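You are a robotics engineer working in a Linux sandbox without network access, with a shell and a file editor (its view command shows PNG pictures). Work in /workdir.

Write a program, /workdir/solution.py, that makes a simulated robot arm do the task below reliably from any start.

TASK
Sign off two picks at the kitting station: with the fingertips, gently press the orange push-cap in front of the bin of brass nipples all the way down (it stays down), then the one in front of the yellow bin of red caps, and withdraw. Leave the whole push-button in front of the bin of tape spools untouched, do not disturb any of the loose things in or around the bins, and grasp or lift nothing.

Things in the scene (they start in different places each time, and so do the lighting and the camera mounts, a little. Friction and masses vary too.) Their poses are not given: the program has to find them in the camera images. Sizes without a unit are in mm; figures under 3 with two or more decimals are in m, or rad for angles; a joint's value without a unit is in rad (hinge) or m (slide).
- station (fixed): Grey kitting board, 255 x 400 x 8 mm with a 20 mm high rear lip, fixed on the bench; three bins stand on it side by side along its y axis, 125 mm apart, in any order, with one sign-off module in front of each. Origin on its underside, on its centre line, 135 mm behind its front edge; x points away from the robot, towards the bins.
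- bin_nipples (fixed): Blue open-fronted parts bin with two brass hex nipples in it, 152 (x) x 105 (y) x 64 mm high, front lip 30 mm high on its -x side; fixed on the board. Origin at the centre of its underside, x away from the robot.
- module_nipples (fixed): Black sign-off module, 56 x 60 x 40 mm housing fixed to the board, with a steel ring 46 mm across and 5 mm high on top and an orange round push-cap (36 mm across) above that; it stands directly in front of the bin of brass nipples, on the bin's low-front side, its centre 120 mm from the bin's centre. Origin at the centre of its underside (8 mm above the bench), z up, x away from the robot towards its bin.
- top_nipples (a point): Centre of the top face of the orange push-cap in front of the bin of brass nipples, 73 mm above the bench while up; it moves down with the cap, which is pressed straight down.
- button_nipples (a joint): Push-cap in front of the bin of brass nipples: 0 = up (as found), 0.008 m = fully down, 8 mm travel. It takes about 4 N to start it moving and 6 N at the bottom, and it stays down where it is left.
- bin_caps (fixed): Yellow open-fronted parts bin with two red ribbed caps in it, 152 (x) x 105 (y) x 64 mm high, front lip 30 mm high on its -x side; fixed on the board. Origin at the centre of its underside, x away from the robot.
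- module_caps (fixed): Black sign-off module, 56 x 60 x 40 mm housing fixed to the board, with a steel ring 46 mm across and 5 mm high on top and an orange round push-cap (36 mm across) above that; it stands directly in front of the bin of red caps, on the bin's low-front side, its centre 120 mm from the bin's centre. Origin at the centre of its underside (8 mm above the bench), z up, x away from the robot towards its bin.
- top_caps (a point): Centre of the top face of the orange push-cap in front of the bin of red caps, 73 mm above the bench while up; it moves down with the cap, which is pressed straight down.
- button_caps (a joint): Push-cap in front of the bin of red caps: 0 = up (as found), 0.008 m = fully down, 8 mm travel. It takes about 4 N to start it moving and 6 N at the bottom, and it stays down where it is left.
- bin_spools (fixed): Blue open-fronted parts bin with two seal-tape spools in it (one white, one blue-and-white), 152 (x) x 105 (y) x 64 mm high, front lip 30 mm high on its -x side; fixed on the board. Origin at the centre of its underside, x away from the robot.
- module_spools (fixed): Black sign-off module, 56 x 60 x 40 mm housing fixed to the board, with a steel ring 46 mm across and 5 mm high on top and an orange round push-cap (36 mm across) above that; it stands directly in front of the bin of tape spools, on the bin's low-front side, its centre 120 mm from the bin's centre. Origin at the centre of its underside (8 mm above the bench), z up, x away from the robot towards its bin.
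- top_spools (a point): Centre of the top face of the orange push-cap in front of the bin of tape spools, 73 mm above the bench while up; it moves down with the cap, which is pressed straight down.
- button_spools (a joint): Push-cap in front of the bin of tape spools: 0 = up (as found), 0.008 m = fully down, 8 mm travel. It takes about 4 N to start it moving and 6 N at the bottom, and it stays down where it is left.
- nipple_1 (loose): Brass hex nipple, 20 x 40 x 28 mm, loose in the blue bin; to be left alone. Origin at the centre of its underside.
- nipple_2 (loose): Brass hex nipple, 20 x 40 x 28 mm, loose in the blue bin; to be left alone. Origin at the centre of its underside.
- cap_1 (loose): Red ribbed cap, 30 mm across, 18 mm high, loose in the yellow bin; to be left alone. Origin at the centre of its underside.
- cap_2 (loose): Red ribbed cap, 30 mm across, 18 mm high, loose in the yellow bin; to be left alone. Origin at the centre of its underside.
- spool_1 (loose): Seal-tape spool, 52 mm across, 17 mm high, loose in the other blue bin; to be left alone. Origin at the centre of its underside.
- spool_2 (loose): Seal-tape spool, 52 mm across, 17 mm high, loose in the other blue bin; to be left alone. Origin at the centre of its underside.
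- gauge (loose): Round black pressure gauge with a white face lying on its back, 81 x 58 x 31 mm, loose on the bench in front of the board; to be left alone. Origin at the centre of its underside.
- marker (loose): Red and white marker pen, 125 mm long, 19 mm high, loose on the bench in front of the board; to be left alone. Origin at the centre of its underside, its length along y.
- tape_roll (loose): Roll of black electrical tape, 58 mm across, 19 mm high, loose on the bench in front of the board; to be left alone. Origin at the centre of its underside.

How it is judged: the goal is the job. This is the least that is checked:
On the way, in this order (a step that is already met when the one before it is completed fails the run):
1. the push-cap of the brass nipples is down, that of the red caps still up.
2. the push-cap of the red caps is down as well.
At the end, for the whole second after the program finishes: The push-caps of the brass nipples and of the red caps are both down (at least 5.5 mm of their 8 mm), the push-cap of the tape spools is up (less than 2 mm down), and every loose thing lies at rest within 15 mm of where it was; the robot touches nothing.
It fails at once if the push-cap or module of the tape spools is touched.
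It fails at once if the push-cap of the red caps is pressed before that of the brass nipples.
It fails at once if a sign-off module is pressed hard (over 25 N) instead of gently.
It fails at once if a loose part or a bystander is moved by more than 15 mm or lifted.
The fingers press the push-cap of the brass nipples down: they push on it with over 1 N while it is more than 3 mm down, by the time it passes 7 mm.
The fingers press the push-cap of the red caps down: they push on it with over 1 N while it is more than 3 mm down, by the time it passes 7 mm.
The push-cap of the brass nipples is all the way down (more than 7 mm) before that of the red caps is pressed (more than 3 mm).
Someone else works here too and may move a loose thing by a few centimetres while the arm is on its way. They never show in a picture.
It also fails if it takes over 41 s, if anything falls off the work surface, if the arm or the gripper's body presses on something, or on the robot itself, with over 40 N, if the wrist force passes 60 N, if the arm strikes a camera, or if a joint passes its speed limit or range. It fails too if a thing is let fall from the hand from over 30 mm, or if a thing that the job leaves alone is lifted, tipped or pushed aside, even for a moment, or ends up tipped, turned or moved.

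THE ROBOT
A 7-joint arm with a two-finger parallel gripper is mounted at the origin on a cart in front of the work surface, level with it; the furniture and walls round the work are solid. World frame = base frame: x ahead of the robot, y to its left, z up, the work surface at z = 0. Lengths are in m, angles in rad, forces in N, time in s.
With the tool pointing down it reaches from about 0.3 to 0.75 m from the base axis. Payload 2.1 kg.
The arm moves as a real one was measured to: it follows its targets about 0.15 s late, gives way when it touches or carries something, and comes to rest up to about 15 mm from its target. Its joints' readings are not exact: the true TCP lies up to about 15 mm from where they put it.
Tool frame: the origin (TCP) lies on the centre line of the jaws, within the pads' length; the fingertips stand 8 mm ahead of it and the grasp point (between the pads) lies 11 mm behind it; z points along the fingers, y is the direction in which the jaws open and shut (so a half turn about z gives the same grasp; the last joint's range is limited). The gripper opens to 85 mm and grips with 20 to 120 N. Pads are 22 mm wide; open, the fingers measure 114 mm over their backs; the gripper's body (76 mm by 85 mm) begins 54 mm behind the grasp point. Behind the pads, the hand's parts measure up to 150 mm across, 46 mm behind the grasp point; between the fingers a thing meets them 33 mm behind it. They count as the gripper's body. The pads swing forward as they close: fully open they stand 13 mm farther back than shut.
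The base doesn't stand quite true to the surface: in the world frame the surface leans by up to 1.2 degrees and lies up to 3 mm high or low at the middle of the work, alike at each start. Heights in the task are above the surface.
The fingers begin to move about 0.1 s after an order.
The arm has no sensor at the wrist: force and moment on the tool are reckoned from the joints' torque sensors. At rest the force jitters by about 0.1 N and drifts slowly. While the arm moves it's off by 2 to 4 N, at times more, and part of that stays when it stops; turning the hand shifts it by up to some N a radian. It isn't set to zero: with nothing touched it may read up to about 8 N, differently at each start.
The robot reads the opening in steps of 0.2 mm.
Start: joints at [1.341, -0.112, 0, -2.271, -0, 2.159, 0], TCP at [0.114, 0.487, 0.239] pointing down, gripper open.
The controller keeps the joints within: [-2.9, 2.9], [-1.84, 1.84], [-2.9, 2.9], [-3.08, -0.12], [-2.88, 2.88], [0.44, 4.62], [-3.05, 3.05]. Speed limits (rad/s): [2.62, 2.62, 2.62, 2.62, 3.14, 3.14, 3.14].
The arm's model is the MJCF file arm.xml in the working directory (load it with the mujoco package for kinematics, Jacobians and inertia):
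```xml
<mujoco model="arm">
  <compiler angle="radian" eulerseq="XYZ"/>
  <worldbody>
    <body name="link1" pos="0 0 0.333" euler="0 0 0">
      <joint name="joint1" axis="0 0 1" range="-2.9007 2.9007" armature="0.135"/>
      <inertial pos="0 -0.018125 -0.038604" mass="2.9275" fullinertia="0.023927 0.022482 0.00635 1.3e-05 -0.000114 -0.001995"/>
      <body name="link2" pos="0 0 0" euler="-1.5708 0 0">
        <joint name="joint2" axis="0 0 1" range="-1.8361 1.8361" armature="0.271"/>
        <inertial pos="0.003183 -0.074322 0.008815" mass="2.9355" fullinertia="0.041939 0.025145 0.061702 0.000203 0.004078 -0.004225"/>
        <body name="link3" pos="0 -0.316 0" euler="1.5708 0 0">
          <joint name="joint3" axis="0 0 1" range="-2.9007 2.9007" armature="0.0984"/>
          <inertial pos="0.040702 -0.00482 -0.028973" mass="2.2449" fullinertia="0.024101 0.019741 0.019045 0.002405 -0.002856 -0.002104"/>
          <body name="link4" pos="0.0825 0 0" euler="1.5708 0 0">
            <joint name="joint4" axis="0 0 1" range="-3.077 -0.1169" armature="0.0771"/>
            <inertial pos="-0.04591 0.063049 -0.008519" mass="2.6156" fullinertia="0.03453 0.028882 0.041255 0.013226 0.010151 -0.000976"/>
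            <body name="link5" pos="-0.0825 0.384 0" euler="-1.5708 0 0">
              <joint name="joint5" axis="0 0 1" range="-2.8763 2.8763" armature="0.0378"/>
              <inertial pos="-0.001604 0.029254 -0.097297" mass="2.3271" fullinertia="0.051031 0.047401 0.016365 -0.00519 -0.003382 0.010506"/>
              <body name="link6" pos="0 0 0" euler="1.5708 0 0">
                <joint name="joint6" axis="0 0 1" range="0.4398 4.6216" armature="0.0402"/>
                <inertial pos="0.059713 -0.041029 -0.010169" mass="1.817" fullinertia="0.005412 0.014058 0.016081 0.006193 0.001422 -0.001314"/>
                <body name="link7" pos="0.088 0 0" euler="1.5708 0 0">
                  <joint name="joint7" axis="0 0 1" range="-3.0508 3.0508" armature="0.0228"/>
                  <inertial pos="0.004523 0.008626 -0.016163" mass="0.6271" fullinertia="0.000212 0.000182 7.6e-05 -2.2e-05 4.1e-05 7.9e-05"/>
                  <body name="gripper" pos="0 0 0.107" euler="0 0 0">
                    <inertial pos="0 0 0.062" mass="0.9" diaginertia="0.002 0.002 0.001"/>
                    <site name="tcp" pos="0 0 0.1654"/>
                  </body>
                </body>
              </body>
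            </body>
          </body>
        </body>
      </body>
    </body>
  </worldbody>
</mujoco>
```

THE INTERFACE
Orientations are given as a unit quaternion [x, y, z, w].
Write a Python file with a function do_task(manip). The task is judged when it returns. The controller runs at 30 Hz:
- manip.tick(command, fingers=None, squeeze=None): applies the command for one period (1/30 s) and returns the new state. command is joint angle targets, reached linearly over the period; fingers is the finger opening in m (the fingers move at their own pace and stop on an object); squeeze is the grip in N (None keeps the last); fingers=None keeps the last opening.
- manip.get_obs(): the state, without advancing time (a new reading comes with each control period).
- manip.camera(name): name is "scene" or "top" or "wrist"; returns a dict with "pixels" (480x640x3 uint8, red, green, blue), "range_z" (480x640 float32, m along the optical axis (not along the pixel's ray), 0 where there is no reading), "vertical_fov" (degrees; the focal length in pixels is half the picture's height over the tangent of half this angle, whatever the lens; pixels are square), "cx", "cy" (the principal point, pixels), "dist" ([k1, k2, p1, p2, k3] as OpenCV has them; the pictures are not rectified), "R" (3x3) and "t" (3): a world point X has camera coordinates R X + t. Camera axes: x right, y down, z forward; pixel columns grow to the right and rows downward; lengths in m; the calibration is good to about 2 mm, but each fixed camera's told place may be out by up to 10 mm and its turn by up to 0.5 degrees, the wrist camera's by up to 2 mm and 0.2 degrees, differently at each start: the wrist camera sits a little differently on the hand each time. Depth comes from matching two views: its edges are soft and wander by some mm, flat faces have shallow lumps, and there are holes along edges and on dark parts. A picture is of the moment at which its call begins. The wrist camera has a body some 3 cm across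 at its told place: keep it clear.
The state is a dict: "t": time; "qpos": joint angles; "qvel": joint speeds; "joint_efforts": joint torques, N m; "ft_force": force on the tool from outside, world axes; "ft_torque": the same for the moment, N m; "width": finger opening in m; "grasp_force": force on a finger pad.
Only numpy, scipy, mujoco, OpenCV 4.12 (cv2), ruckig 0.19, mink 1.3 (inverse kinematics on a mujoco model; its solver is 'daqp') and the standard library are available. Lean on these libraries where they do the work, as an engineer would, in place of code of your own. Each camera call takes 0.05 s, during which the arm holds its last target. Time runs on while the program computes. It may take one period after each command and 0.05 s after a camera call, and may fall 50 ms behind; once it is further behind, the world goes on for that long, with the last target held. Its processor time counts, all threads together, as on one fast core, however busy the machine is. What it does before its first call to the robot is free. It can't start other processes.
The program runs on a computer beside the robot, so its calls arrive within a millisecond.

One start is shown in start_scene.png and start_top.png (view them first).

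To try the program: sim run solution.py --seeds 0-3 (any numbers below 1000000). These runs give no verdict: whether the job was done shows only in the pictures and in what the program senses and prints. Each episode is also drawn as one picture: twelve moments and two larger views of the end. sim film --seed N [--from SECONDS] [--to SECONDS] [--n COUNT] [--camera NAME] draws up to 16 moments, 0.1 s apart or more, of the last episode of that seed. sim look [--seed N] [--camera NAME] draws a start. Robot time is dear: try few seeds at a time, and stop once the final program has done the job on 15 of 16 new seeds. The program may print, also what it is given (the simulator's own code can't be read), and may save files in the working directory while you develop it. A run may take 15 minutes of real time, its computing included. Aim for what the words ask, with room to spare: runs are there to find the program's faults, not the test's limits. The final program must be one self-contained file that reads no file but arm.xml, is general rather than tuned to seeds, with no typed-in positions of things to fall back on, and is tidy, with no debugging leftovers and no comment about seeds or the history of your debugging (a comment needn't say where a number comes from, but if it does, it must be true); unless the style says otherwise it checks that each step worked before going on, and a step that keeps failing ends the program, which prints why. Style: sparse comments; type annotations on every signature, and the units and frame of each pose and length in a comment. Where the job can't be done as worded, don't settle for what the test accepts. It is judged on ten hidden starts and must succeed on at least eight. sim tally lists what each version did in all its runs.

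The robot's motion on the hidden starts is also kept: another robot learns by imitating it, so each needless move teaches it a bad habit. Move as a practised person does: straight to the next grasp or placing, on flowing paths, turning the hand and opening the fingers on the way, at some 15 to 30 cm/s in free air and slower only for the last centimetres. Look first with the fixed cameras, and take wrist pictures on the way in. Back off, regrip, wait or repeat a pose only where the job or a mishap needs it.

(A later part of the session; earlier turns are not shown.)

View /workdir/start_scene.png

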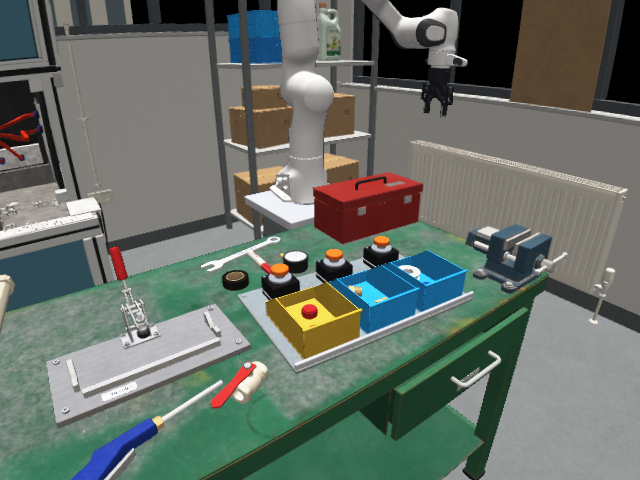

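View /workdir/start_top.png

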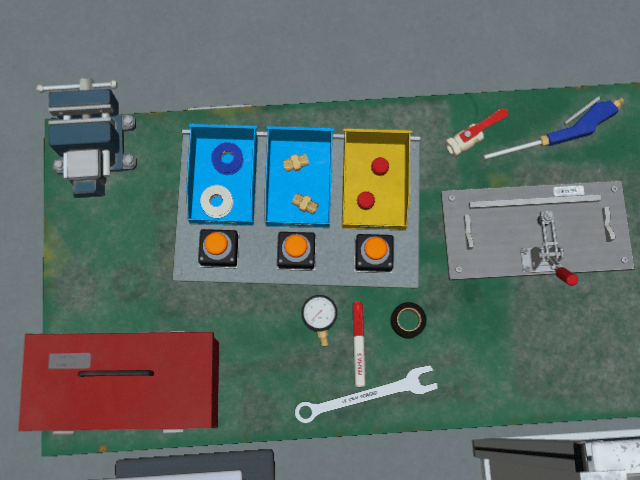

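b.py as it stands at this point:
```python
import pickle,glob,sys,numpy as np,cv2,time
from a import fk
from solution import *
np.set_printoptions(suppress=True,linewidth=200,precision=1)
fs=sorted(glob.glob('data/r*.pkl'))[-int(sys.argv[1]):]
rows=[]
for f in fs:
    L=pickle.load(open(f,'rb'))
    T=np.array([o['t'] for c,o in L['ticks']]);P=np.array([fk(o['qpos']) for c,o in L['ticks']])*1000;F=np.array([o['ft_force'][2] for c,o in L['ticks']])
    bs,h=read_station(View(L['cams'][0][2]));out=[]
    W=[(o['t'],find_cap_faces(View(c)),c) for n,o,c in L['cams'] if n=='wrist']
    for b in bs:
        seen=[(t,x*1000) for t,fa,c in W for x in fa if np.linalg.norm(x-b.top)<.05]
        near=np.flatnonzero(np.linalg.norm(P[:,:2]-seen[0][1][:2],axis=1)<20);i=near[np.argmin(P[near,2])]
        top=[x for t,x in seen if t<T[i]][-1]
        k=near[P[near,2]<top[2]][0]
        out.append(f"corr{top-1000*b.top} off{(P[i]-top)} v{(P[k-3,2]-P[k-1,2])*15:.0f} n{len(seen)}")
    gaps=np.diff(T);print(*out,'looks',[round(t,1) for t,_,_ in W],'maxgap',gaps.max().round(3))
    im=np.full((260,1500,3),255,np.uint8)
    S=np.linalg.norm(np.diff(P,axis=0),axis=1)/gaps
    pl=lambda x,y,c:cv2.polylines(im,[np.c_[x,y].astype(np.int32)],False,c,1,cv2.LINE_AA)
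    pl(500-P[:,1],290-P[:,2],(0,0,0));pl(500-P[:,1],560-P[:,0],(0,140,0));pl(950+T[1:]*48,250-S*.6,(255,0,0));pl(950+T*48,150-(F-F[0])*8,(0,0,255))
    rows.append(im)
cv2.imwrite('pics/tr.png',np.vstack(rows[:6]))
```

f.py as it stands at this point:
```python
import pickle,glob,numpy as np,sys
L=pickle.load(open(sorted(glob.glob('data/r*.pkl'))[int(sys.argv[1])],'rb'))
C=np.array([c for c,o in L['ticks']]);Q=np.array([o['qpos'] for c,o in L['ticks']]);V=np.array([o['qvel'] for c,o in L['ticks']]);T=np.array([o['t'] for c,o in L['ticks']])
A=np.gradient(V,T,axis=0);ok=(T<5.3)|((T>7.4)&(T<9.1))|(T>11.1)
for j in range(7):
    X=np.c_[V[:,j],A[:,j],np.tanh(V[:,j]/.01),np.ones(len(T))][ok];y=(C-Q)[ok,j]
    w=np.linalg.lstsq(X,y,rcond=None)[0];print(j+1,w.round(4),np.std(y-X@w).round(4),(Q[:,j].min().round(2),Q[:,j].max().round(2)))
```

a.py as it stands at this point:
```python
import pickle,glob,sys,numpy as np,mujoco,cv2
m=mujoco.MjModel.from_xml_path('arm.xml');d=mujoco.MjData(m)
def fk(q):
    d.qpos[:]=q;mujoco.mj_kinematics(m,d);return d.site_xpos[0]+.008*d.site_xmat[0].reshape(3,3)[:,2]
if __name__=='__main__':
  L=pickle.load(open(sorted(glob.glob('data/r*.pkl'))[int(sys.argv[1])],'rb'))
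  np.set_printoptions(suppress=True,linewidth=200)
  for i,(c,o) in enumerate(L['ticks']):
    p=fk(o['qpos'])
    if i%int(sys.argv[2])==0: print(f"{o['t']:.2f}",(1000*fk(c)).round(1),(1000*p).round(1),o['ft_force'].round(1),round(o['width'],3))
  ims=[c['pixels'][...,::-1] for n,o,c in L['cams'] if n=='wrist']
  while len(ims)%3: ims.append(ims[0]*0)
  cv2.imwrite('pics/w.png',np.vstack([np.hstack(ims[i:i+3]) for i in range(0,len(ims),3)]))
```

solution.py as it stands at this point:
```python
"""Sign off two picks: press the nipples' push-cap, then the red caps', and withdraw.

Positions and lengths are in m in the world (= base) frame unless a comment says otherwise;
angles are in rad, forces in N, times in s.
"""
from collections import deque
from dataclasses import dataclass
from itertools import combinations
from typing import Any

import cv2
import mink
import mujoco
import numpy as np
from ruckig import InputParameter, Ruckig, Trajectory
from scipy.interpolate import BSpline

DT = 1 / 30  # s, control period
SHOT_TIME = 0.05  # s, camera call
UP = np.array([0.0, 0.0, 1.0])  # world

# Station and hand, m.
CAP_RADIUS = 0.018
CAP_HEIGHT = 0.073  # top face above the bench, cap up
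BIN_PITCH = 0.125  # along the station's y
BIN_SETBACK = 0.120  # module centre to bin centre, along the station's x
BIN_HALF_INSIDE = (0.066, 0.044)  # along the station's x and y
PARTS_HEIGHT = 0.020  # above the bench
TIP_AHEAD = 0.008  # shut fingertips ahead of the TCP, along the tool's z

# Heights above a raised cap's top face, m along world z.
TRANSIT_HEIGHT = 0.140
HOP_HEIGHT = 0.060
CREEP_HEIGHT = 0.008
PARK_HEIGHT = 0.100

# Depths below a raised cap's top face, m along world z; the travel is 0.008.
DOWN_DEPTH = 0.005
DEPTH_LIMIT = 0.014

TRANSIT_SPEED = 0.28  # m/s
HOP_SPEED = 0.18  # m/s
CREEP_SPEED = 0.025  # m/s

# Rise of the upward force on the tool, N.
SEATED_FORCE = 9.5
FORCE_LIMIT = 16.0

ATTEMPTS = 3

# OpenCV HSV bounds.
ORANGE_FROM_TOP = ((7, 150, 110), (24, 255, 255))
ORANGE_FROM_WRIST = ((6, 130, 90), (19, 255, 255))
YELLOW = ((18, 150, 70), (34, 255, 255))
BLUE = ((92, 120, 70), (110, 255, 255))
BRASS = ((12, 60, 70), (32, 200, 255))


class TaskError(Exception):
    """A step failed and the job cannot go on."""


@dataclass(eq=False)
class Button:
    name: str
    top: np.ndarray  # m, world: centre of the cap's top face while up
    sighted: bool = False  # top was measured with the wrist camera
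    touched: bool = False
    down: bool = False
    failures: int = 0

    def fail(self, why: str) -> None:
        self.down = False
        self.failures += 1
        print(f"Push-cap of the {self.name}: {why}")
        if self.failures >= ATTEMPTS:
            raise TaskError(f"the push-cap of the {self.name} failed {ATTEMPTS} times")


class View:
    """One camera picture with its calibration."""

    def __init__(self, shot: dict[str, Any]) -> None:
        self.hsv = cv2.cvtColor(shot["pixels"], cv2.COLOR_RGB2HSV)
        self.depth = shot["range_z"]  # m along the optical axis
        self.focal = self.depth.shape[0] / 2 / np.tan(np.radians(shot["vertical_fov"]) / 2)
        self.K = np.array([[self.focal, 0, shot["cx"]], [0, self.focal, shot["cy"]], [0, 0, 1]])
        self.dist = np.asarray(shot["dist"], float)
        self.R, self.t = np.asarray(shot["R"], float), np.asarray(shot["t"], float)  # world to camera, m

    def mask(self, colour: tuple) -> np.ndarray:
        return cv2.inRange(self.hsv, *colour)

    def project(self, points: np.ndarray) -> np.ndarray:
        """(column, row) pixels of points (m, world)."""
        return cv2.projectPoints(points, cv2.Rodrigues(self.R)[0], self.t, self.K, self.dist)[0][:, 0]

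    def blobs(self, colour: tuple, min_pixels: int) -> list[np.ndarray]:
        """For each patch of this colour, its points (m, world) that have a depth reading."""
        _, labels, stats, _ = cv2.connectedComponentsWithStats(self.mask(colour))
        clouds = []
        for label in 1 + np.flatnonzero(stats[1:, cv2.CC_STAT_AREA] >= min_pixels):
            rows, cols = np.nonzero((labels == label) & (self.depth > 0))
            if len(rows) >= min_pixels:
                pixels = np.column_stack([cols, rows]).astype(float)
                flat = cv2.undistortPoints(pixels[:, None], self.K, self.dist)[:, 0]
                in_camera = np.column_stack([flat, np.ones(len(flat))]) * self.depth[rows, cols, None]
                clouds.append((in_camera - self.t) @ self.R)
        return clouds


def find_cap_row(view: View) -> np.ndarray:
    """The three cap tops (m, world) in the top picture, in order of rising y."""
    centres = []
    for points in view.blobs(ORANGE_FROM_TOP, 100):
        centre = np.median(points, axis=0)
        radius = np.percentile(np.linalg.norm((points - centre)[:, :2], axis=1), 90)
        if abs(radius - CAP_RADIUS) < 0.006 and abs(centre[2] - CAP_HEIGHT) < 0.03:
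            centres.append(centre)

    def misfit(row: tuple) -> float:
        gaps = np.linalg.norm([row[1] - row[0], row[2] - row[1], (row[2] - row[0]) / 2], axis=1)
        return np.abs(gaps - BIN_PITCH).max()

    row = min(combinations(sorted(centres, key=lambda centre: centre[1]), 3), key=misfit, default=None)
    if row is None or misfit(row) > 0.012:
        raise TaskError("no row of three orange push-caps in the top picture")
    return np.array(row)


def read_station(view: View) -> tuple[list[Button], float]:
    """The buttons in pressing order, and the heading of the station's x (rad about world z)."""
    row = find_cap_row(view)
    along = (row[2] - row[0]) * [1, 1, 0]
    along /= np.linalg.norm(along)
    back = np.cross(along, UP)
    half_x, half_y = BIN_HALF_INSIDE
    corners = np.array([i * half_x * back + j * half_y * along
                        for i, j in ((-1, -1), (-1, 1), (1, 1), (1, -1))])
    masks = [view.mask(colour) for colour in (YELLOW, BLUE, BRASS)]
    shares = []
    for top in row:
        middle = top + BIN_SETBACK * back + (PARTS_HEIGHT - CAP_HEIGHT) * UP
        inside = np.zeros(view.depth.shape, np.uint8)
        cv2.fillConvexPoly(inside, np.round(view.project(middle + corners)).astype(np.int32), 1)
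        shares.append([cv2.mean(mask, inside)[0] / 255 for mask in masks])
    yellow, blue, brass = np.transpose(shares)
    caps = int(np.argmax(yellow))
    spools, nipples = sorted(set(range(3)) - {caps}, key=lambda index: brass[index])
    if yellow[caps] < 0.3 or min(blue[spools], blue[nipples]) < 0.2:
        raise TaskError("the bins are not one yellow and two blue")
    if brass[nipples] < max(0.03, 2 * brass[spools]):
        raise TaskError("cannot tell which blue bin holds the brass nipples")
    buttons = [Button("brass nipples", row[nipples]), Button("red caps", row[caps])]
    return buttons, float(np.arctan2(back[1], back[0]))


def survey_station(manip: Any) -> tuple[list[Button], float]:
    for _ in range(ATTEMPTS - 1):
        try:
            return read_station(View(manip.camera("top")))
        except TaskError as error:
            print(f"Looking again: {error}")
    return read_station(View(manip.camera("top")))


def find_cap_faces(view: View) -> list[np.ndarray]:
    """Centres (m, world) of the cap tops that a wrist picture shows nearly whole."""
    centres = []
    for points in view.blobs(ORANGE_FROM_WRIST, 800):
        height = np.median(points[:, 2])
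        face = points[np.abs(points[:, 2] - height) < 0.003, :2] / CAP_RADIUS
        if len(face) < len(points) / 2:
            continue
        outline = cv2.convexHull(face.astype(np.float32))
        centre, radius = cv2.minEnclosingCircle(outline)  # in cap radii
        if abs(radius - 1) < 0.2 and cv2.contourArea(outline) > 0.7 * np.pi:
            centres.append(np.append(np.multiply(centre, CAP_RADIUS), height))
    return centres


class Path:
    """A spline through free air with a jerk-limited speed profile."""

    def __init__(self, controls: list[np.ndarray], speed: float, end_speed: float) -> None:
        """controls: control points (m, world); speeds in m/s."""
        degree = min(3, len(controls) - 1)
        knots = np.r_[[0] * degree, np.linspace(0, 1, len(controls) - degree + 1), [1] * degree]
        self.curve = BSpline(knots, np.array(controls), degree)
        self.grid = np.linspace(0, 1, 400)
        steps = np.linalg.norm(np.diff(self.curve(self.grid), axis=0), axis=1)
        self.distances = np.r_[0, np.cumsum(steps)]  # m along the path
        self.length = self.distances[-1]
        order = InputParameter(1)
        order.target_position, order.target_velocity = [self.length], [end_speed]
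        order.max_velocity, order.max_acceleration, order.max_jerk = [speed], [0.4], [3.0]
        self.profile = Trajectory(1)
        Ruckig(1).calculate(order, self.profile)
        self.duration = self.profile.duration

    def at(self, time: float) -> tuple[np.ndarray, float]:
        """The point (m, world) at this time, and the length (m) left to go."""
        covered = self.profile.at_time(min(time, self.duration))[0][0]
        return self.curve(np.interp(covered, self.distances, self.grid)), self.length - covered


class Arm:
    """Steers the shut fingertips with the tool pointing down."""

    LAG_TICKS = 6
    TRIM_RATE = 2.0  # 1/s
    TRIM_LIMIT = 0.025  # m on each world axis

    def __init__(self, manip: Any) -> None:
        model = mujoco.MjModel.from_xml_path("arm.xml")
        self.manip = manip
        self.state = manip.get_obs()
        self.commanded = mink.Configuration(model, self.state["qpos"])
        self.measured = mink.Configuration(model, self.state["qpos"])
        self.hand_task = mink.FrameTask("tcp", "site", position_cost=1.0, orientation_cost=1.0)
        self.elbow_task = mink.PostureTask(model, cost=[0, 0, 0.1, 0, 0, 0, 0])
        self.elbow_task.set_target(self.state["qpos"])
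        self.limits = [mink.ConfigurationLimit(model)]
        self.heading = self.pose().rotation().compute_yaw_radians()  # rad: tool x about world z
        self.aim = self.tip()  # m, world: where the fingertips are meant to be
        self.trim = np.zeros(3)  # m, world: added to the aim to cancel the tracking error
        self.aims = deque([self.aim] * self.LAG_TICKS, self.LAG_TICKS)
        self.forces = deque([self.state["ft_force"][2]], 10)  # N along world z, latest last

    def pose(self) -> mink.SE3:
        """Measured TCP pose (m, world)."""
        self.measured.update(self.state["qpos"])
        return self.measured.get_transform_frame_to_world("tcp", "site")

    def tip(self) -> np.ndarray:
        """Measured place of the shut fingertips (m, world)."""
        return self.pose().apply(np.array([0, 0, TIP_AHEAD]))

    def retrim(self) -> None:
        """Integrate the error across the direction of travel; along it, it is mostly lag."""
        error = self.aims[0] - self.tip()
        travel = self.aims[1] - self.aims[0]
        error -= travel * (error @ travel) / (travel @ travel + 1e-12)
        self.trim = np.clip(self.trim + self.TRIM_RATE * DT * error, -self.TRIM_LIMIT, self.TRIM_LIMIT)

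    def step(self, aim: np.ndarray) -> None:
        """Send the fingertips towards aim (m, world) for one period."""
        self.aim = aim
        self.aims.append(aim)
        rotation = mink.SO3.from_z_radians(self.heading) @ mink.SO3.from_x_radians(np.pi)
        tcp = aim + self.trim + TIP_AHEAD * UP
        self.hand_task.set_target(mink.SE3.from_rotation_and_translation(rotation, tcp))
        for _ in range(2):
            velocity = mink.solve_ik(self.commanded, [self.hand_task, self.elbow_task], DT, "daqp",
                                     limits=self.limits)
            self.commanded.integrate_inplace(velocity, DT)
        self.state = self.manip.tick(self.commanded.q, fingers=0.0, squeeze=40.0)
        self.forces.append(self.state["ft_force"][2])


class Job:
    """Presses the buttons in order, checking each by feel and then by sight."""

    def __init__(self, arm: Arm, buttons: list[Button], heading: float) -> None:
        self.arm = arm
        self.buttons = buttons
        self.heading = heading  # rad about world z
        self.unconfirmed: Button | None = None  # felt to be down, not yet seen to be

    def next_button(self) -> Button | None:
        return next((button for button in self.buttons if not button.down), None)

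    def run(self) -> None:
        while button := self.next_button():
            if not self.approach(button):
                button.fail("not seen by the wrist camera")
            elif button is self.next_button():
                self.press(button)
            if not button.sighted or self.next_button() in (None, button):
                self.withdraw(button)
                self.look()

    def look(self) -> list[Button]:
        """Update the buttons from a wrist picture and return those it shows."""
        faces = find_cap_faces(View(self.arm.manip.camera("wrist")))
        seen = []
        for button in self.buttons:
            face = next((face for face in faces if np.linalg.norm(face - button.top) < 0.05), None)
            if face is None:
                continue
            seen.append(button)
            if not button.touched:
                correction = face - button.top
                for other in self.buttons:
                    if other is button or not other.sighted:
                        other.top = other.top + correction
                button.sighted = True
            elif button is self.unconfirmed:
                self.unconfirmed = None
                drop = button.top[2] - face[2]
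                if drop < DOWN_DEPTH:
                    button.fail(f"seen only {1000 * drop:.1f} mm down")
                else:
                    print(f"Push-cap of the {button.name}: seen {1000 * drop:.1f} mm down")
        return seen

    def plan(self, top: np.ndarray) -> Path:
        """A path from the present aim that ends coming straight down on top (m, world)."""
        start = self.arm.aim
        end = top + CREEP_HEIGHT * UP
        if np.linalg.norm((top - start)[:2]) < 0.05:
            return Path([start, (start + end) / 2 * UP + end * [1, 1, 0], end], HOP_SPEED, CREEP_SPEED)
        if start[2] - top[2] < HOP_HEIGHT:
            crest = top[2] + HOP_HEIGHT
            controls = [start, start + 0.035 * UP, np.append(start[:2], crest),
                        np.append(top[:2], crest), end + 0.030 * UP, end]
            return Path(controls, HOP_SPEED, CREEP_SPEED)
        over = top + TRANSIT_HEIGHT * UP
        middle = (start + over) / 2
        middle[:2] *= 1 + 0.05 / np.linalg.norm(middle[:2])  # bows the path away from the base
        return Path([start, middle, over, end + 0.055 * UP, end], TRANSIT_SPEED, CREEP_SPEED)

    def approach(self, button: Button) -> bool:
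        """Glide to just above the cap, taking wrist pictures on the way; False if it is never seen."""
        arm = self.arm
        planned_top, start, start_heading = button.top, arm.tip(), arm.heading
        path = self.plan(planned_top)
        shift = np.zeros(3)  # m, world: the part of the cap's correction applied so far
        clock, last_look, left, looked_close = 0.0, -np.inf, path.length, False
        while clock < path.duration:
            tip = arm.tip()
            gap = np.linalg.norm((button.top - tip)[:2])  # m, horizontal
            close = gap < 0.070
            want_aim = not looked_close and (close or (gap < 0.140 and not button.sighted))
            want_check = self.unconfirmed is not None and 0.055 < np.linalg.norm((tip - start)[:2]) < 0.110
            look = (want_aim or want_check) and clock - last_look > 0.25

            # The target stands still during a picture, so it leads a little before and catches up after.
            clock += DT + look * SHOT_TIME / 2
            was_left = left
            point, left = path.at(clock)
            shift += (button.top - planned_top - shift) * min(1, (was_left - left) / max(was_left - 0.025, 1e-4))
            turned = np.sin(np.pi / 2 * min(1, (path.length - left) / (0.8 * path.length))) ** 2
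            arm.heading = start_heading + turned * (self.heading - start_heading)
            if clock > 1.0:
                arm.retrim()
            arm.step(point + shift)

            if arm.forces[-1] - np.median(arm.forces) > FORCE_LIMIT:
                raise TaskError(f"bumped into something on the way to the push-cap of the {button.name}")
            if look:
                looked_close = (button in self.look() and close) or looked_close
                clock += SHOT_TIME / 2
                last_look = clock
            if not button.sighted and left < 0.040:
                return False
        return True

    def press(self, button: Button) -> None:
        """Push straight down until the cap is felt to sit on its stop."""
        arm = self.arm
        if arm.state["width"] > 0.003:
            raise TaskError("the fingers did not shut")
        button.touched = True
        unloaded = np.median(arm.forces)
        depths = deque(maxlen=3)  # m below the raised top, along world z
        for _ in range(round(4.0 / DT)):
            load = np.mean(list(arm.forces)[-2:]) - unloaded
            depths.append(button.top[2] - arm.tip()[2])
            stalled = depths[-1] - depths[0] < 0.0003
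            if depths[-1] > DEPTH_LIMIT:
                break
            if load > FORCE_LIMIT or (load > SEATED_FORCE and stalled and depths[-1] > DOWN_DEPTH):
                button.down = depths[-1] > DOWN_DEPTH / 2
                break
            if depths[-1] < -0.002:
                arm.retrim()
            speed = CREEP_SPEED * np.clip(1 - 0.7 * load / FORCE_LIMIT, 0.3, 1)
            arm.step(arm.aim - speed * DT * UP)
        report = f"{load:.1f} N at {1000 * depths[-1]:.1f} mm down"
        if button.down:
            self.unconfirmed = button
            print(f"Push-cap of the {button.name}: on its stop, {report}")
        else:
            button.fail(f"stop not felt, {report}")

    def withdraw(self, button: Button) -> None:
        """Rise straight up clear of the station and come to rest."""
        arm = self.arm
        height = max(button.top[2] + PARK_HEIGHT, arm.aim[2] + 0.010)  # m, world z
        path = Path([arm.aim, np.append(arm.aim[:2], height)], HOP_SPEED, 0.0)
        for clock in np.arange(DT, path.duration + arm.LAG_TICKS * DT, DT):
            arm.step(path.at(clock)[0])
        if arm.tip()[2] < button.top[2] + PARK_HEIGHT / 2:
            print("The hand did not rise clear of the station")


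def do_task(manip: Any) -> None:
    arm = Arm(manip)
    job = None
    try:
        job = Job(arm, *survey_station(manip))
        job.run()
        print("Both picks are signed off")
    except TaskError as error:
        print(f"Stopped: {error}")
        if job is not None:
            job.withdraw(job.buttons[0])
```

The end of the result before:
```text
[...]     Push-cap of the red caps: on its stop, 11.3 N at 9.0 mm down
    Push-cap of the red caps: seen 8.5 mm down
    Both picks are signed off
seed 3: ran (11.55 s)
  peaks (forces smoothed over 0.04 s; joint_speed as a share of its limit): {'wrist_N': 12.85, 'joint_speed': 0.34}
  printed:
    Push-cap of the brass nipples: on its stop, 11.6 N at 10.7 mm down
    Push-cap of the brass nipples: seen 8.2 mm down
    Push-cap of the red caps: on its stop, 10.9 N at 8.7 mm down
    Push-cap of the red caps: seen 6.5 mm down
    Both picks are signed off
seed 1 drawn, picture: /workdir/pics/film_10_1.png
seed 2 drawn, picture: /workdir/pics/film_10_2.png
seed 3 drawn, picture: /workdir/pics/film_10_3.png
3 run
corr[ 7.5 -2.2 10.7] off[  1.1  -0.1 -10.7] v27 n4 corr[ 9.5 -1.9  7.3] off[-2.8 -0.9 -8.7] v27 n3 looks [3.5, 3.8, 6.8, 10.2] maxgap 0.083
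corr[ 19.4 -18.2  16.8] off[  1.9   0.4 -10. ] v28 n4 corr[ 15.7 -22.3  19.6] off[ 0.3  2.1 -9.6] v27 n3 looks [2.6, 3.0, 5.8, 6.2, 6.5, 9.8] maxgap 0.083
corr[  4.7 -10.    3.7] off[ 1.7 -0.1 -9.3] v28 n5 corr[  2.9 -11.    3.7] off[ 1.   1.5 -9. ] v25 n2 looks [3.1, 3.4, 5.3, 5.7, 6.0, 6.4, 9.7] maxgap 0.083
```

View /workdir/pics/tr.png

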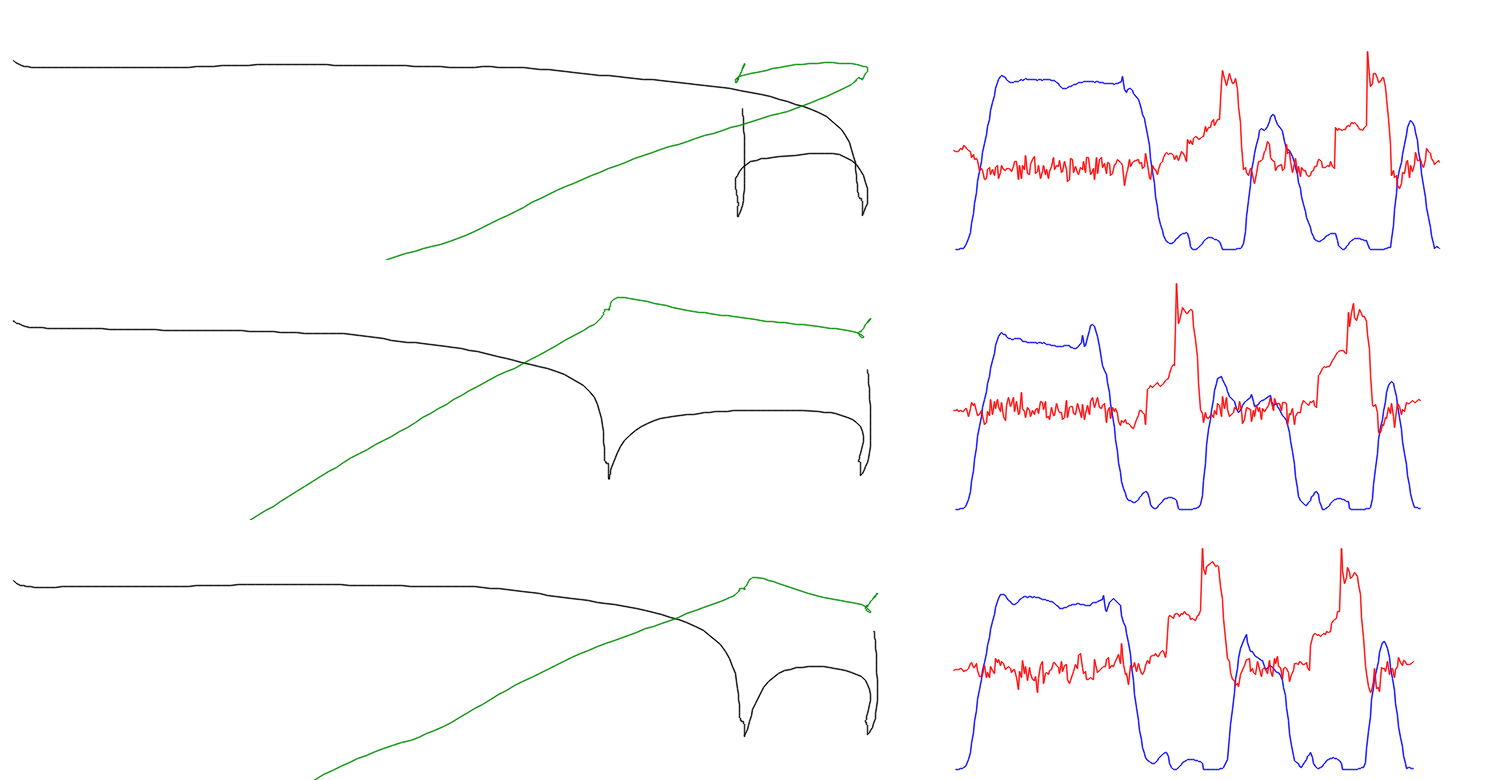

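```bash
cd /workdir; cat > c.py <<'E'
import pickle,glob,sys,numpy as np,cv2,time
from a import fk
from solution import *
ims=[]
for f in sorted(glob.glob('data/r*.pkl'))[-int(sys.argv[1]):]:
    L=pickle.load(open(f,'rb'))
    for n,o,c in L['cams']:
        if n!='wrist':continue
        t=time.process_time();v=View(c);fa=find_cap_faces(v);t=time.process_time()-t
        im=c['pixels'][...,::-1].copy()
        for x in fa: cv2.circle(im,v.project(x[None])[0].astype(int).tolist(),8,(0,255,0),-1)
        m=cv2.erode(v.mask(ORANGE_FROM_WRIST),np.ones((9,9)))>0
        print(round(o['t'],1),round(t*1000),'ms',np.percentile(v.hsv[m],[5,50,95],axis=0).T.round().tolist(),[round(x[2]*1000,1) for x in fa])
        cv2.putText(im,f"{o['t']:.1f}",(10,40),0,1.3,(255,255,255),2);ims.append(cv2.resize(im,(384,288)))
while len(ims)%5: ims.append(ims[0]*0)
cv2.imwrite('pics/w.png',np.vstack([np.hstack(ims[i:i+5]) for i in range(0,len(ims),5)]))
E
python3 c.py 3
```

View /workdir/pics/w.png

```text
3.5 8 ms [[11.0, 12.0, 12.0], [182.0, 190.0, 197.0], [208.0, 245.0, 248.0]] [np.float64(81.0), np.float64(87.4)]
3.8 6 ms [[11.0, 12.0, 13.0], [181.0, 189.0, 195.0], [230.0, 245.0, 248.0]] [np.float64(82.1), np.float64(85.7)]
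6.8 6 ms [[11.0, 12.0, 12.0], [183.0, 189.0, 197.0], [224.0, 242.0, 245.0]] [np.float64(77.4), np.float64(82.0)]
10.2 7 ms [[11.0, 11.0, 13.0], [179.0, 192.0, 198.0], [211.0, 237.0, 247.0]] [np.float64(78.5), np.float64(75.4), np.float64(80.2)]
2.6 4 ms [[11.0, 12.0, 13.0], [186.0, 189.0, 199.0], [179.0, 248.0, 249.0]] [np.float64(83.0)]
3.0 5 ms [[11.0, 12.0, 13.0], [185.0, 189.0, 200.0], [167.0, 246.0, 248.0]] [np.float64(81.9)]
5.8 6 ms [[11.0, 11.0, 13.0], [182.0, 186.0, 194.0], [222.0, 243.0, 248.0]] [np.float64(72.1), np.float64(82.6)]
6.2 7 ms [[10.0, 12.0, 12.0], [181.0, 187.0, 196.0], [185.0, 244.0, 248.0]] [np.float64(71.3), np.float64(82.3), np.float64(84.9)]
6.5 6 ms [[10.0, 11.0, 13.0], [180.0, 186.0, 194.0], [218.0, 243.0, 248.0]] [np.float64(81.3), np.float64(84.6)]
9.8 5 ms [[10.0, 11.0, 12.0], [179.0, 183.0, 187.0], [225.0, 240.0, 246.0]] [np.float64(75.9), np.float64(80.2)]
3.1 4 ms [[12.0, 12.0, 13.0], [185.0, 190.0, 194.0], [239.0, 247.0, 247.0]] [np.float64(83.8)]
3.4 6 ms [[11.0, 12.0, 13.0], [185.0, 193.0, 198.0], [216.0, 237.0, 239.0]] [np.float64(80.2), np.float64(82.6)]
5.3 4 ms [[11.0, 12.0, 14.0], [180.0, 192.0, 199.0], [193.0, 241.0, 242.0]] []
5.7 4 ms [[11.0, 12.0, 14.0], [180.0, 192.0, 199.0], [193.0, 241.0, 242.0]] []
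6.0 6 ms [[11.0, 12.0, 13.0], [186.0, 192.0, 198.0], [201.0, 241.0, 243.0]] [np.float64(73.4)]
6.4 6 ms [[11.0, 12.0, 13.0], [182.0, 191.0, 197.0], [229.0, 240.0, 242.0]] [np.float64(73.1), np.float64(84.0)]
9.7 5 ms [[11.0, 13.0, 15.0], [174.0, 187.0, 196.0], [228.0, 243.0, 245.0]] [np.float64(72.3), np.float64(75.5)]
```

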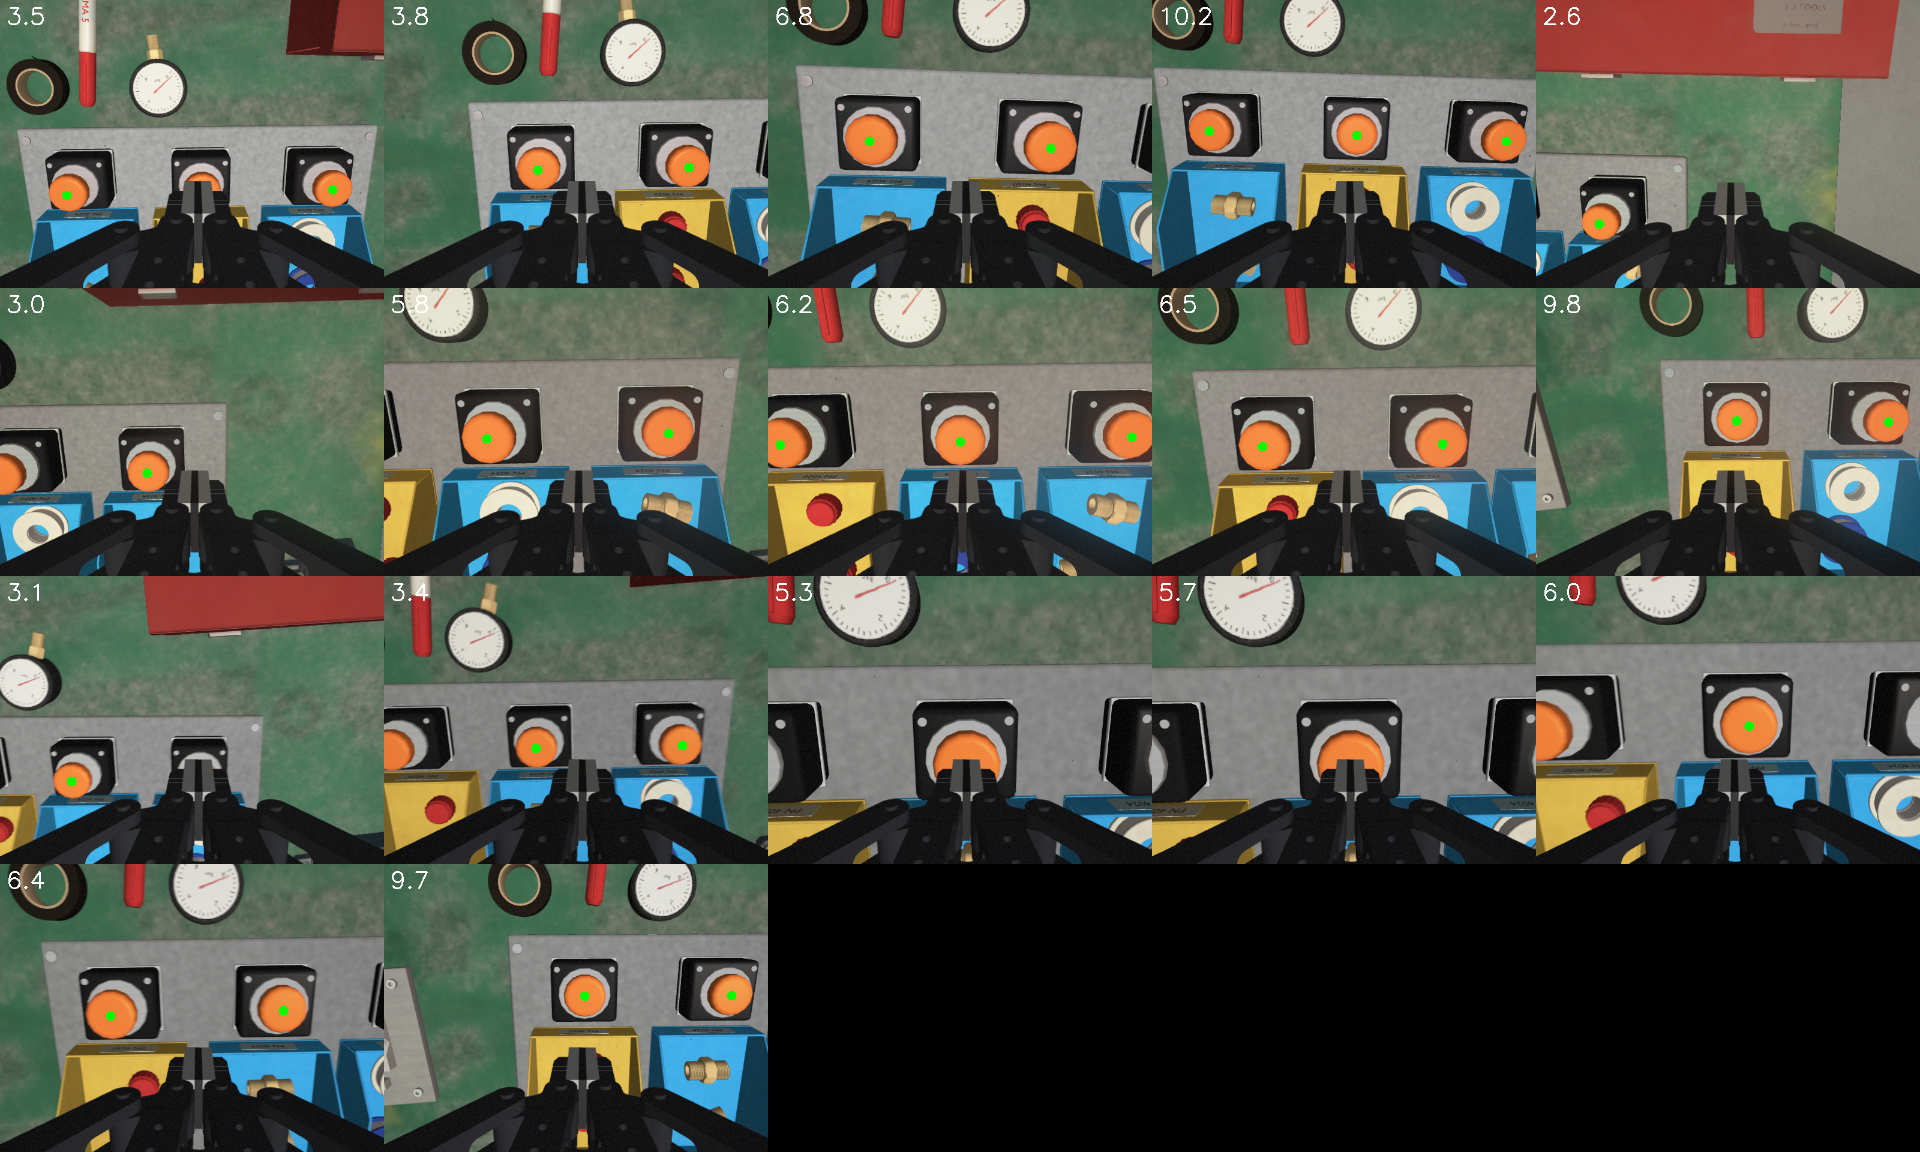

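```bash
cd /workdir; python3 - <<'E'
s=open('solution.py').read()
def r(a,b):
    global s
    assert s.count(a)==1,a
    s=s.replace(a,b)
r('''# Depths below a raised cap's top face, m along world z; the travel is 0.008.
DOWN_DEPTH = 0.005
DEPTH_LIMIT = 0.014''','''# Depths below a raised cap's top face, m along world z.
DOWN_DEPTH = 0.004  # half the travel: tells down from up despite the camera's depth error
DEPTH_LIMIT = 0.016''')
r("SEATED_FORCE = 9.5","SEATED_FORCE = 10.5")
r("depths[-1] > DOWN_DEPTH / 2","depths[-1] > DOWN_DEPTH")
r('''            face = next((face for face in faces if np.linalg.norm(face - button.top) < 0.05), None)
''','''            face = next((face for face in faces if np.linalg.norm(face - button.top) < BIN_PITCH / 2), None)
''')
r('''            if not button.touched:
                correction = face - button.top
                for other in self.buttons:
                    if other is button or not other.sighted:
                        other.top = other.top + correction
                button.sighted = True
            elif button is self.unconfirmed:
''','''            correction = (face - button.top) * [1, 1, not button.touched]
            for other in self.buttons:
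                if other is button or not other.sighted:
                    other.top = other.top + correction
            button.sighted = True
            if button is self.unconfirmed:
''')
r('''            want_aim = not looked_close and (close or (gap < 0.140 and not button.sighted))
''','''            first_sight = gap < 0.140 and not any(other.sighted for other in self.buttons)
            want_aim = first_sight or (close and not looked_close)
''')
r("self.withdraw(button)\n","self.withdraw()\n")
r("job.withdraw(job.buttons[0])","job.withdraw()")
r("def withdraw(self, button: Button)","def withdraw(self)")
r('''        height = max(button.top[2] + PARK_HEIGHT, arm.aim[2] + 0.010)  # m, world z
''','''        level = max(button.top[2] for button in self.buttons)  # m, world z
        height = max(level + PARK_HEIGHT, arm.aim[2] + 0.010)  # m, world z
''')
r("< button.top[2] + PARK_HEIGHT / 2","< level + PARK_HEIGHT / 2")
r('''        planned_top, start, start_heading = button.top, arm.tip(), arm.heading
''','''        planned_top, start = button.top, arm.tip()  # m, world
        start_heading = arm.heading
''')
r("            if clock > 1.0:\n","            if clock > 1.0:  # the error while getting under way is transient\n")
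open('solution.py','w').write(s)
E
cat > fault.py <<'E'


_p, _f = Job.press, find_cap_faces
_n = {'p': 0, 'f': 0}
def _press(self, b):
    _n['p'] += 1
    if _n['p'] == 1:
        b.touched = b.down = True; self.unconfirmed = b; print('INJECT skipped press'); return
    _p(self, b)
Job.press = _press
def find_cap_faces(v):
    if not _n['f'] : return []
    return _f(v)
_w = Job.withdraw
def _wd(self):
    _n['f'] = 1; _w(self)
Job.withdraw = _wd
E
cat solution.py fault.py wrap.py > dbg.py && sim run dbg.py --seeds 4 && python3 b.py 1
```

View /workdir/pics/tr.png

```text
seed 4: ran (15.95 s)
  peaks (forces smoothed over 0.04 s; joint_speed as a share of its limit): {'wrist_N': 13.43, 'joint_speed': 0.32}
  printed:
    Push-cap of the brass nipples: not seen by the wrist camera
    INJECT skipped press
    Push-cap of the brass nipples: seen only 0.2 mm down
    Push-cap of the brass nipples: on its stop, 11.3 N at 7.9 mm down
    Push-cap of the brass nipples: seen 8.1 mm down
    Push-cap of the red caps: on its stop, 12.0 N at 6.4 mm down
    Push-cap of the red caps: seen 6.7 mm down
    Both picks are signed off
seed 4 drawn, picture: /workdir/pics/film_11_4.png
1 run
corr[ 15.8 -11.1  19.6] off[ 0.6  1.5 -8.1] v28 n8 corr[ 15.5 -11.3  17.8] off[-2.7 -1.2 -6.4] v5 n7 looks [3.1, 3.5, 4.7, 4.8, 6.7, 8.3, 11.3, 14.6] maxgap 0.083
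```

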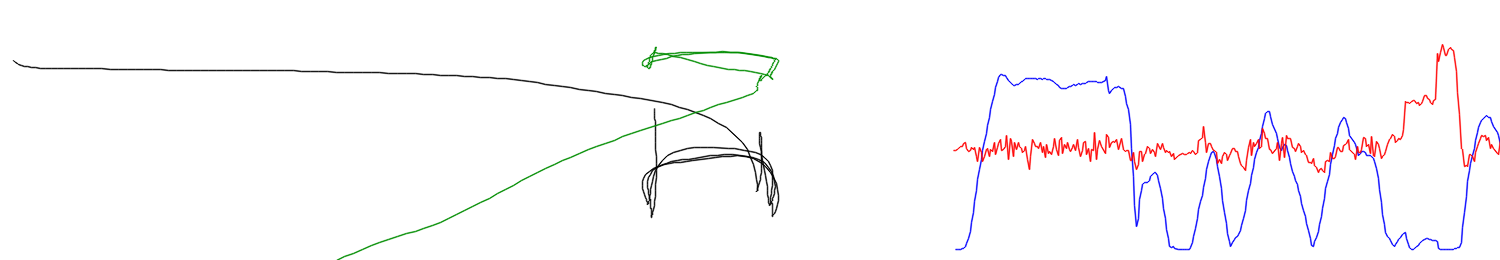

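```bash
cd /workdir; python3 a.py -1 2 | awk '($1>7.0 && $1<7.8)||($1>11.6&&$1<13.7)'; python3 c.py 1
```

```text
7.07 [ 499.  -146.8  103. ] [ 502.2 -149.1  118.5] [-1.9  5.9  0.2] 0.0
7.13 [ 498.6 -147.3   96.9] [ 499.2 -143.9  111.8] [-1.7  6.1 -0.8] 0.0
7.20 [ 498.6 -148.2   92.7] [ 496.  -142.6  104.6] [-1.8  5.2 -1.4] 0.0
7.27 [ 499.  -149.2   90.1] [ 494.  -143.7   98. ] [-2.6  5.1 -0.3] 0.0
7.33 [ 499.6 -150.1   88.5] [ 493.5 -145.5   92.8] [-2.2  5.9 -1.5] 0.0
7.40 [ 499.6 -150.1   88.7] [ 494. -147.   89.] [-2.9  5.9 -1.7] 0.0
7.47 [ 499.6 -150.1   89.7] [ 494.4 -147.7   86.7] [-3.1  4.7 -2.7] 0.0
7.53 [ 499.6 -150.1   92.4] [ 494.7 -147.9   85.9] [-3.8  5.5 -2.9] 0.0
7.60 [ 499.6 -150.1   96.8] [ 495.2 -148.    86.2] [-4.1  5.5 -3.1] 0.0
7.67 [ 499.6 -150.1  103. ] [ 496.6 -148.4   87.3] [-4.2  4.9 -4. ] 0.0
7.73 [ 499.6 -150.4  111. ] [ 498.8 -149.1   89.5] [-3.1  5.5 -3.5] 0.0
11.63 [ 496.8 -151.6  107.1] [ 499.8 -156.5  122.4] [-1.3  6.9 -1.3] 0.0
11.70 [ 496.7 -151.3  100.6] [ 497.2 -150.   116. ] [-2.1  5.3 -0.3] 0.0
11.77 [ 497.  -151.5   95.7] [ 494.3 -147.6  108.9] [-2.4  6.5 -1.1] 0.0
11.83 [ 497.6 -151.9   92.6] [ 492.2 -147.8  102.1] [-3.3  5.4 -1.2] 0.0
11.90 [ 498.5 -152.1   90.6] [ 491.7 -148.9   96.3] [-3.2  4.5 -0.1] 0.0
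11.97 [ 499.4 -152.2   89.3] [ 492.3 -149.9   92. ] [-4.   6.1 -1.6] 0.0
12.03 [ 500.2 -152.2   87.6] [ 493.  -150.3   88.9] [-2.6  5.3 -1.3] 0.0
12.10 [ 500.9 -152.2   86. ] [ 493.6 -150.5   87.2] [-1.8  4.5 -1.6] 0.0
12.17 [ 501.6 -152.1   84.3] [ 494.  -150.6   86.2] [-2.3  6.1 -1.3] 0.0
12.23 [ 502.1 -152.    82.6] [ 494.4 -150.7   85.5] [-2.3  6.6 -1.5] 0.0
12.30 [ 502.7 -151.9   81. ] [ 494.7 -150.8   84.7] [-1.7  5.7 -1.1] 0.0
12.37 [ 503.2 -151.8   79.3] [ 495.  -150.9   83.5] [-2.   6.5  0.3] 0.0
12.43 [ 503.7 -151.6   77.8] [ 495.4 -151.    81.9] [-2.8  6.  -0.6] 0.0
12.50 [ 504.1 -151.5   76.1] [ 495.7 -151.1   80.2] [-4.3  6.3  3.1] -0.0
12.57 [ 504.1 -151.5   74.7] [ 495.7 -151.1   79.4] [-5.2  6.3  3. ] -0.0
12.63 [ 504.1 -151.5   73.3] [ 495.7 -151.1   79. ] [-4.6  6.5  3.8] -0.0
12.70 [ 504.1 -151.5   72. ] [ 495.7 -151.1   78.6] [-5.   6.2  4.3] -0.0
12.77 [ 504.1 -151.5   70.7] [ 495.7 -151.1   78. ] [-4.5  5.7  4.5] -0.0
12.83 [ 504.1 -151.5   69.5] [ 495.7 -151.1   77. ] [-4.5  5.1  4.1] -0.0
12.90 [ 504.1 -151.5   68.2] [ 495.7 -151.1   75.9] [-5.5  5.3  4.4] -0.0
12.97 [ 504.1 -151.5   66.9] [ 495.7 -151.1   74.7] [-6.1  4.6  5.3] -0.0
13.03 [ 504.1 -151.5   65.7] [ 495.7 -151.1   73.5] [-6.3  4.7  5.1] -0.0
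13.10 [ 504.1 -151.5   64.5] [ 495.7 -151.1   72.4] [-7.5  4.8 10.5] 0.0
13.17 [ 504.1 -151.5   63.6] [ 495.9 -151.1   72.4] [-9.8  6.  11.7] -0.0
13.23 [ 504.1 -151.5   63.7] [ 495.9 -151.1   72.4] [-9.7  6.2 13. ] -0.0
13.30 [ 504.1 -151.5   64.8] [ 495.8 -151.1   72.4] [-9.3  6.3 11.6] -0.0
13.37 [ 504.1 -151.5   67.5] [ 495.9 -151.1   72.4] [-9.4  6.4 12.5] -0.0
13.43 [ 504.1 -151.5   71.9] [ 495.8 -151.1   72.4] [-9.5  6.6 12.3] -0.0
13.50 [ 504.1 -151.5   78.1] [ 495.9 -151.2   72.5] [-9.6  6.5  9.4] -0.0
13.57 [ 504.1 -151.5   86.1] [ 496.1 -151.2   72.7] [-6.6  6.6  2.9] -0.0
13.63 [ 504.1 -151.5   95.9] [ 498.  -151.7   74.1] [-4.   7.8 -1. ] 0.0
3.1 7 ms [[11.0, 15.0, 16.0], [174.0, 179.0, 191.0], [227.0, 253.0, 253.0]] [np.float64(83.8)]
3.5 7 ms [[11.0, 15.0, 15.0], [174.0, 180.0, 192.0], [216.0, 250.0, 250.0]] [np.float64(79.4), np.float64(82.3)]
4.7 7 ms [[11.0, 14.0, 16.0], [170.0, 182.0, 191.0], [224.0, 249.0, 250.0]] [np.float64(78.6), np.float64(81.7), np.float64(84.6)]
4.8 7 ms [[11.0, 14.0, 16.0], [170.0, 182.0, 191.0], [222.0, 249.0, 250.0]] [np.float64(78.6), np.float64(81.7), np.float64(84.5)]
6.7 6 ms [[12.0, 15.0, 15.0], [174.0, 180.0, 188.0], [242.0, 248.0, 248.0]] [np.float64(81.5), np.float64(78.8)]
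8.3 6 ms [[12.0, 15.0, 15.0], [173.0, 179.0, 186.0], [242.0, 249.0, 250.0]] [np.float64(79.2), np.float64(81.8)]
11.3 6 ms [[12.0, 15.0, 16.0], [174.0, 180.0, 187.0], [245.0, 248.0, 249.0]] [np.float64(73.6), np.float64(78.8)]
14.6 5 ms [[13.0, 15.0, 16.0], [167.0, 181.0, 189.0], [247.0, 248.0, 248.0]] [np.float64(74.4), np.float64(72.1)]
```

```bash
cd /workdir; python3 - <<'E'
s=open('solution.py').read()
def r(a,b):
    global s
    assert s.count(a)==1,a
    s=s.replace(a,b)
r("(19, 255, 255))","(20, 255, 255))")
r("            if not self.approach(button):\n","            self.approach(button)\n            if not button.sighted:\n")
r('''button: Button) -> bool:
        """Glide to just above the cap, taking wrist pictures on the way; False if it is never seen."""''','''button: Button) -> None:
        """Glide to just above the cap; break off if it stays unseen or an earlier cap is seen up."""''')
r('''            if not button.sighted and left < 0.040:
                return False
        return True
''','''            if button is not self.next_button() or (not button.sighted and left < 0.040):
                return
''')
r("shift = np.zeros(3)  # m, world: the part of the cap's correction applied so far\n        clock, last_look, left, looked_close = 0.0, -np.inf, path.length, False\n",
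  "shift = np.zeros(3)  # m, world: the part of the cap's correction applied so far\n        left = path.length  # m along the path\n        clock, last_look, looked_close = 0.0, -np.inf, False\n")
open('solution.py','w').write(s)
E
sim run solution.py --seeds 100-107
```

```text
seed 100: ran (12.5 s)
  peaks (forces smoothed over 0.04 s; joint_speed as a share of its limit): {'wrist_N': 13.3, 'joint_speed': 0.33}
  printed:
    Push-cap of the brass nipples: on its stop, 10.8 N at 9.8 mm down
    Push-cap of the brass nipples: seen 8.2 mm down
    Push-cap of the red caps: on its stop, 11.6 N at 8.0 mm down
    Push-cap of the red caps: seen 6.5 mm down
    Both picks are signed off
seed 101: ran (10.82 s)
  peaks (forces smoothed over 0.04 s; joint_speed as a share of its limit): {'wrist_N': 12.6, 'joint_speed': 0.32}
  printed:
    Push-cap of the brass nipples: on its stop, 14.0 N at 9.2 mm down
    Push-cap of the brass nipples: seen 9.6 mm down
    Push-cap of the red caps: on its stop, 12.7 N at 9.2 mm down
    Push-cap of the red caps: seen 8.8 mm down
    Both picks are signed off
seed 102: ran (12.13 s)
  peaks (forces smoothed over 0.04 s; joint_speed as a share of its limit): {'wrist_N': 13.35, 'joint_speed': 0.34}
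  printed:
    Push-cap of the brass nipples: on its stop, 11.7 N at 7.2 mm down
    Push-cap of the brass nipples: seen 8.2 mm down
    Push-cap of the red caps: on its stop, 11.2 N at 5.6 mm down
    Push-cap of the red caps: seen 6.9 mm down
    Both picks are signed off
seed 103: ran (11.65 s)
  peaks (forces smoothed over 0.04 s; joint_speed as a share of its limit): {'wrist_N': 12.07, 'joint_speed': 0.34}
  printed:
    Push-cap of the brass nipples: on its stop, 11.3 N at 8.9 mm down
    Push-cap of the brass nipples: seen 8.3 mm down
    Push-cap of the red caps: on its stop, 10.6 N at 7.0 mm down
    Push-cap of the red caps: seen 6.7 mm down
    Both picks are signed off
seed 104: ran (10.75 s)
  peaks (forces smoothed over 0.04 s; joint_speed as a share of its limit): {'wrist_N': 14.78, 'joint_speed': 0.29}
  printed:
    Push-cap of the brass nipples: on its stop, 14.1 N at 10.1 mm down
    Push-cap of the brass nipples: seen 9.5 mm down
    Push-cap of the red caps: on its stop, 10.8 N at 9.7 mm down
    Push-cap of the red caps: seen 8.2 mm down
    Both picks are signed off
seed 105: ran (11.65 s)
  peaks (forces smoothed over 0.04 s; joint_speed as a share of its limit): {'wrist_N': 12.44, 'joint_speed': 0.32}
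  printed:
    Push-cap of the brass nipples: on its stop, 10.8 N at 9.3 mm down
    Push-cap of the brass nipples: seen 8.0 mm down
    Push-cap of the red caps: on its stop, 11.2 N at 7.5 mm down
    Push-cap of the red caps: seen 6.7 mm down
    Both picks are signed off
seed 106: ran (11.42 s)
  peaks (forces smoothed over 0.04 s; joint_speed as a share of its limit): {'wrist_N': 13.32, 'joint_speed': 0.32}
  printed:
    Push-cap of the brass nipples: on its stop, 11.7 N at 10.7 mm down
    Push-cap of the brass nipples: seen 8.5 mm down
    Push-cap of the red caps: on its stop, 11.3 N at 8.6 mm down
    Push-cap of the red caps: seen 6.6 mm down
    Both picks are signed off
seed 107: ran (10.47 s)
  peaks (forces smoothed over 0.04 s; joint_speed as a share of its limit): {'wrist_N': 13.29, 'joint_speed': 0.28}
  printed:
    Push-cap of the brass nipples: on its stop, 11.4 N at 9.0 mm down
    Push-cap of the brass nipples: seen 9.6 mm down
    Push-cap of the red caps: on its stop, 11.3 N at 8.1 mm down
    Push-cap of the red caps: seen 7.8 mm down
    Both picks are signed off
seed 100 drawn, picture: /workdir/pics/film_19_100.png
seed 101 drawn, picture: /workdir/pics/film_19_101.png
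seed 102 drawn, picture: /workdir/pics/film_19_102.png
seed 103 drawn, picture: /workdir/pics/film_19_103.png
seed 104 drawn, picture: /workdir/pics/film_19_104.png
seed 105 drawn, picture: /workdir/pics/film_19_105.png
seed 106 drawn, picture: /workdir/pics/film_19_106.png
seed 107 drawn, picture: /workdir/pics/film_19_107.png
8 run
```

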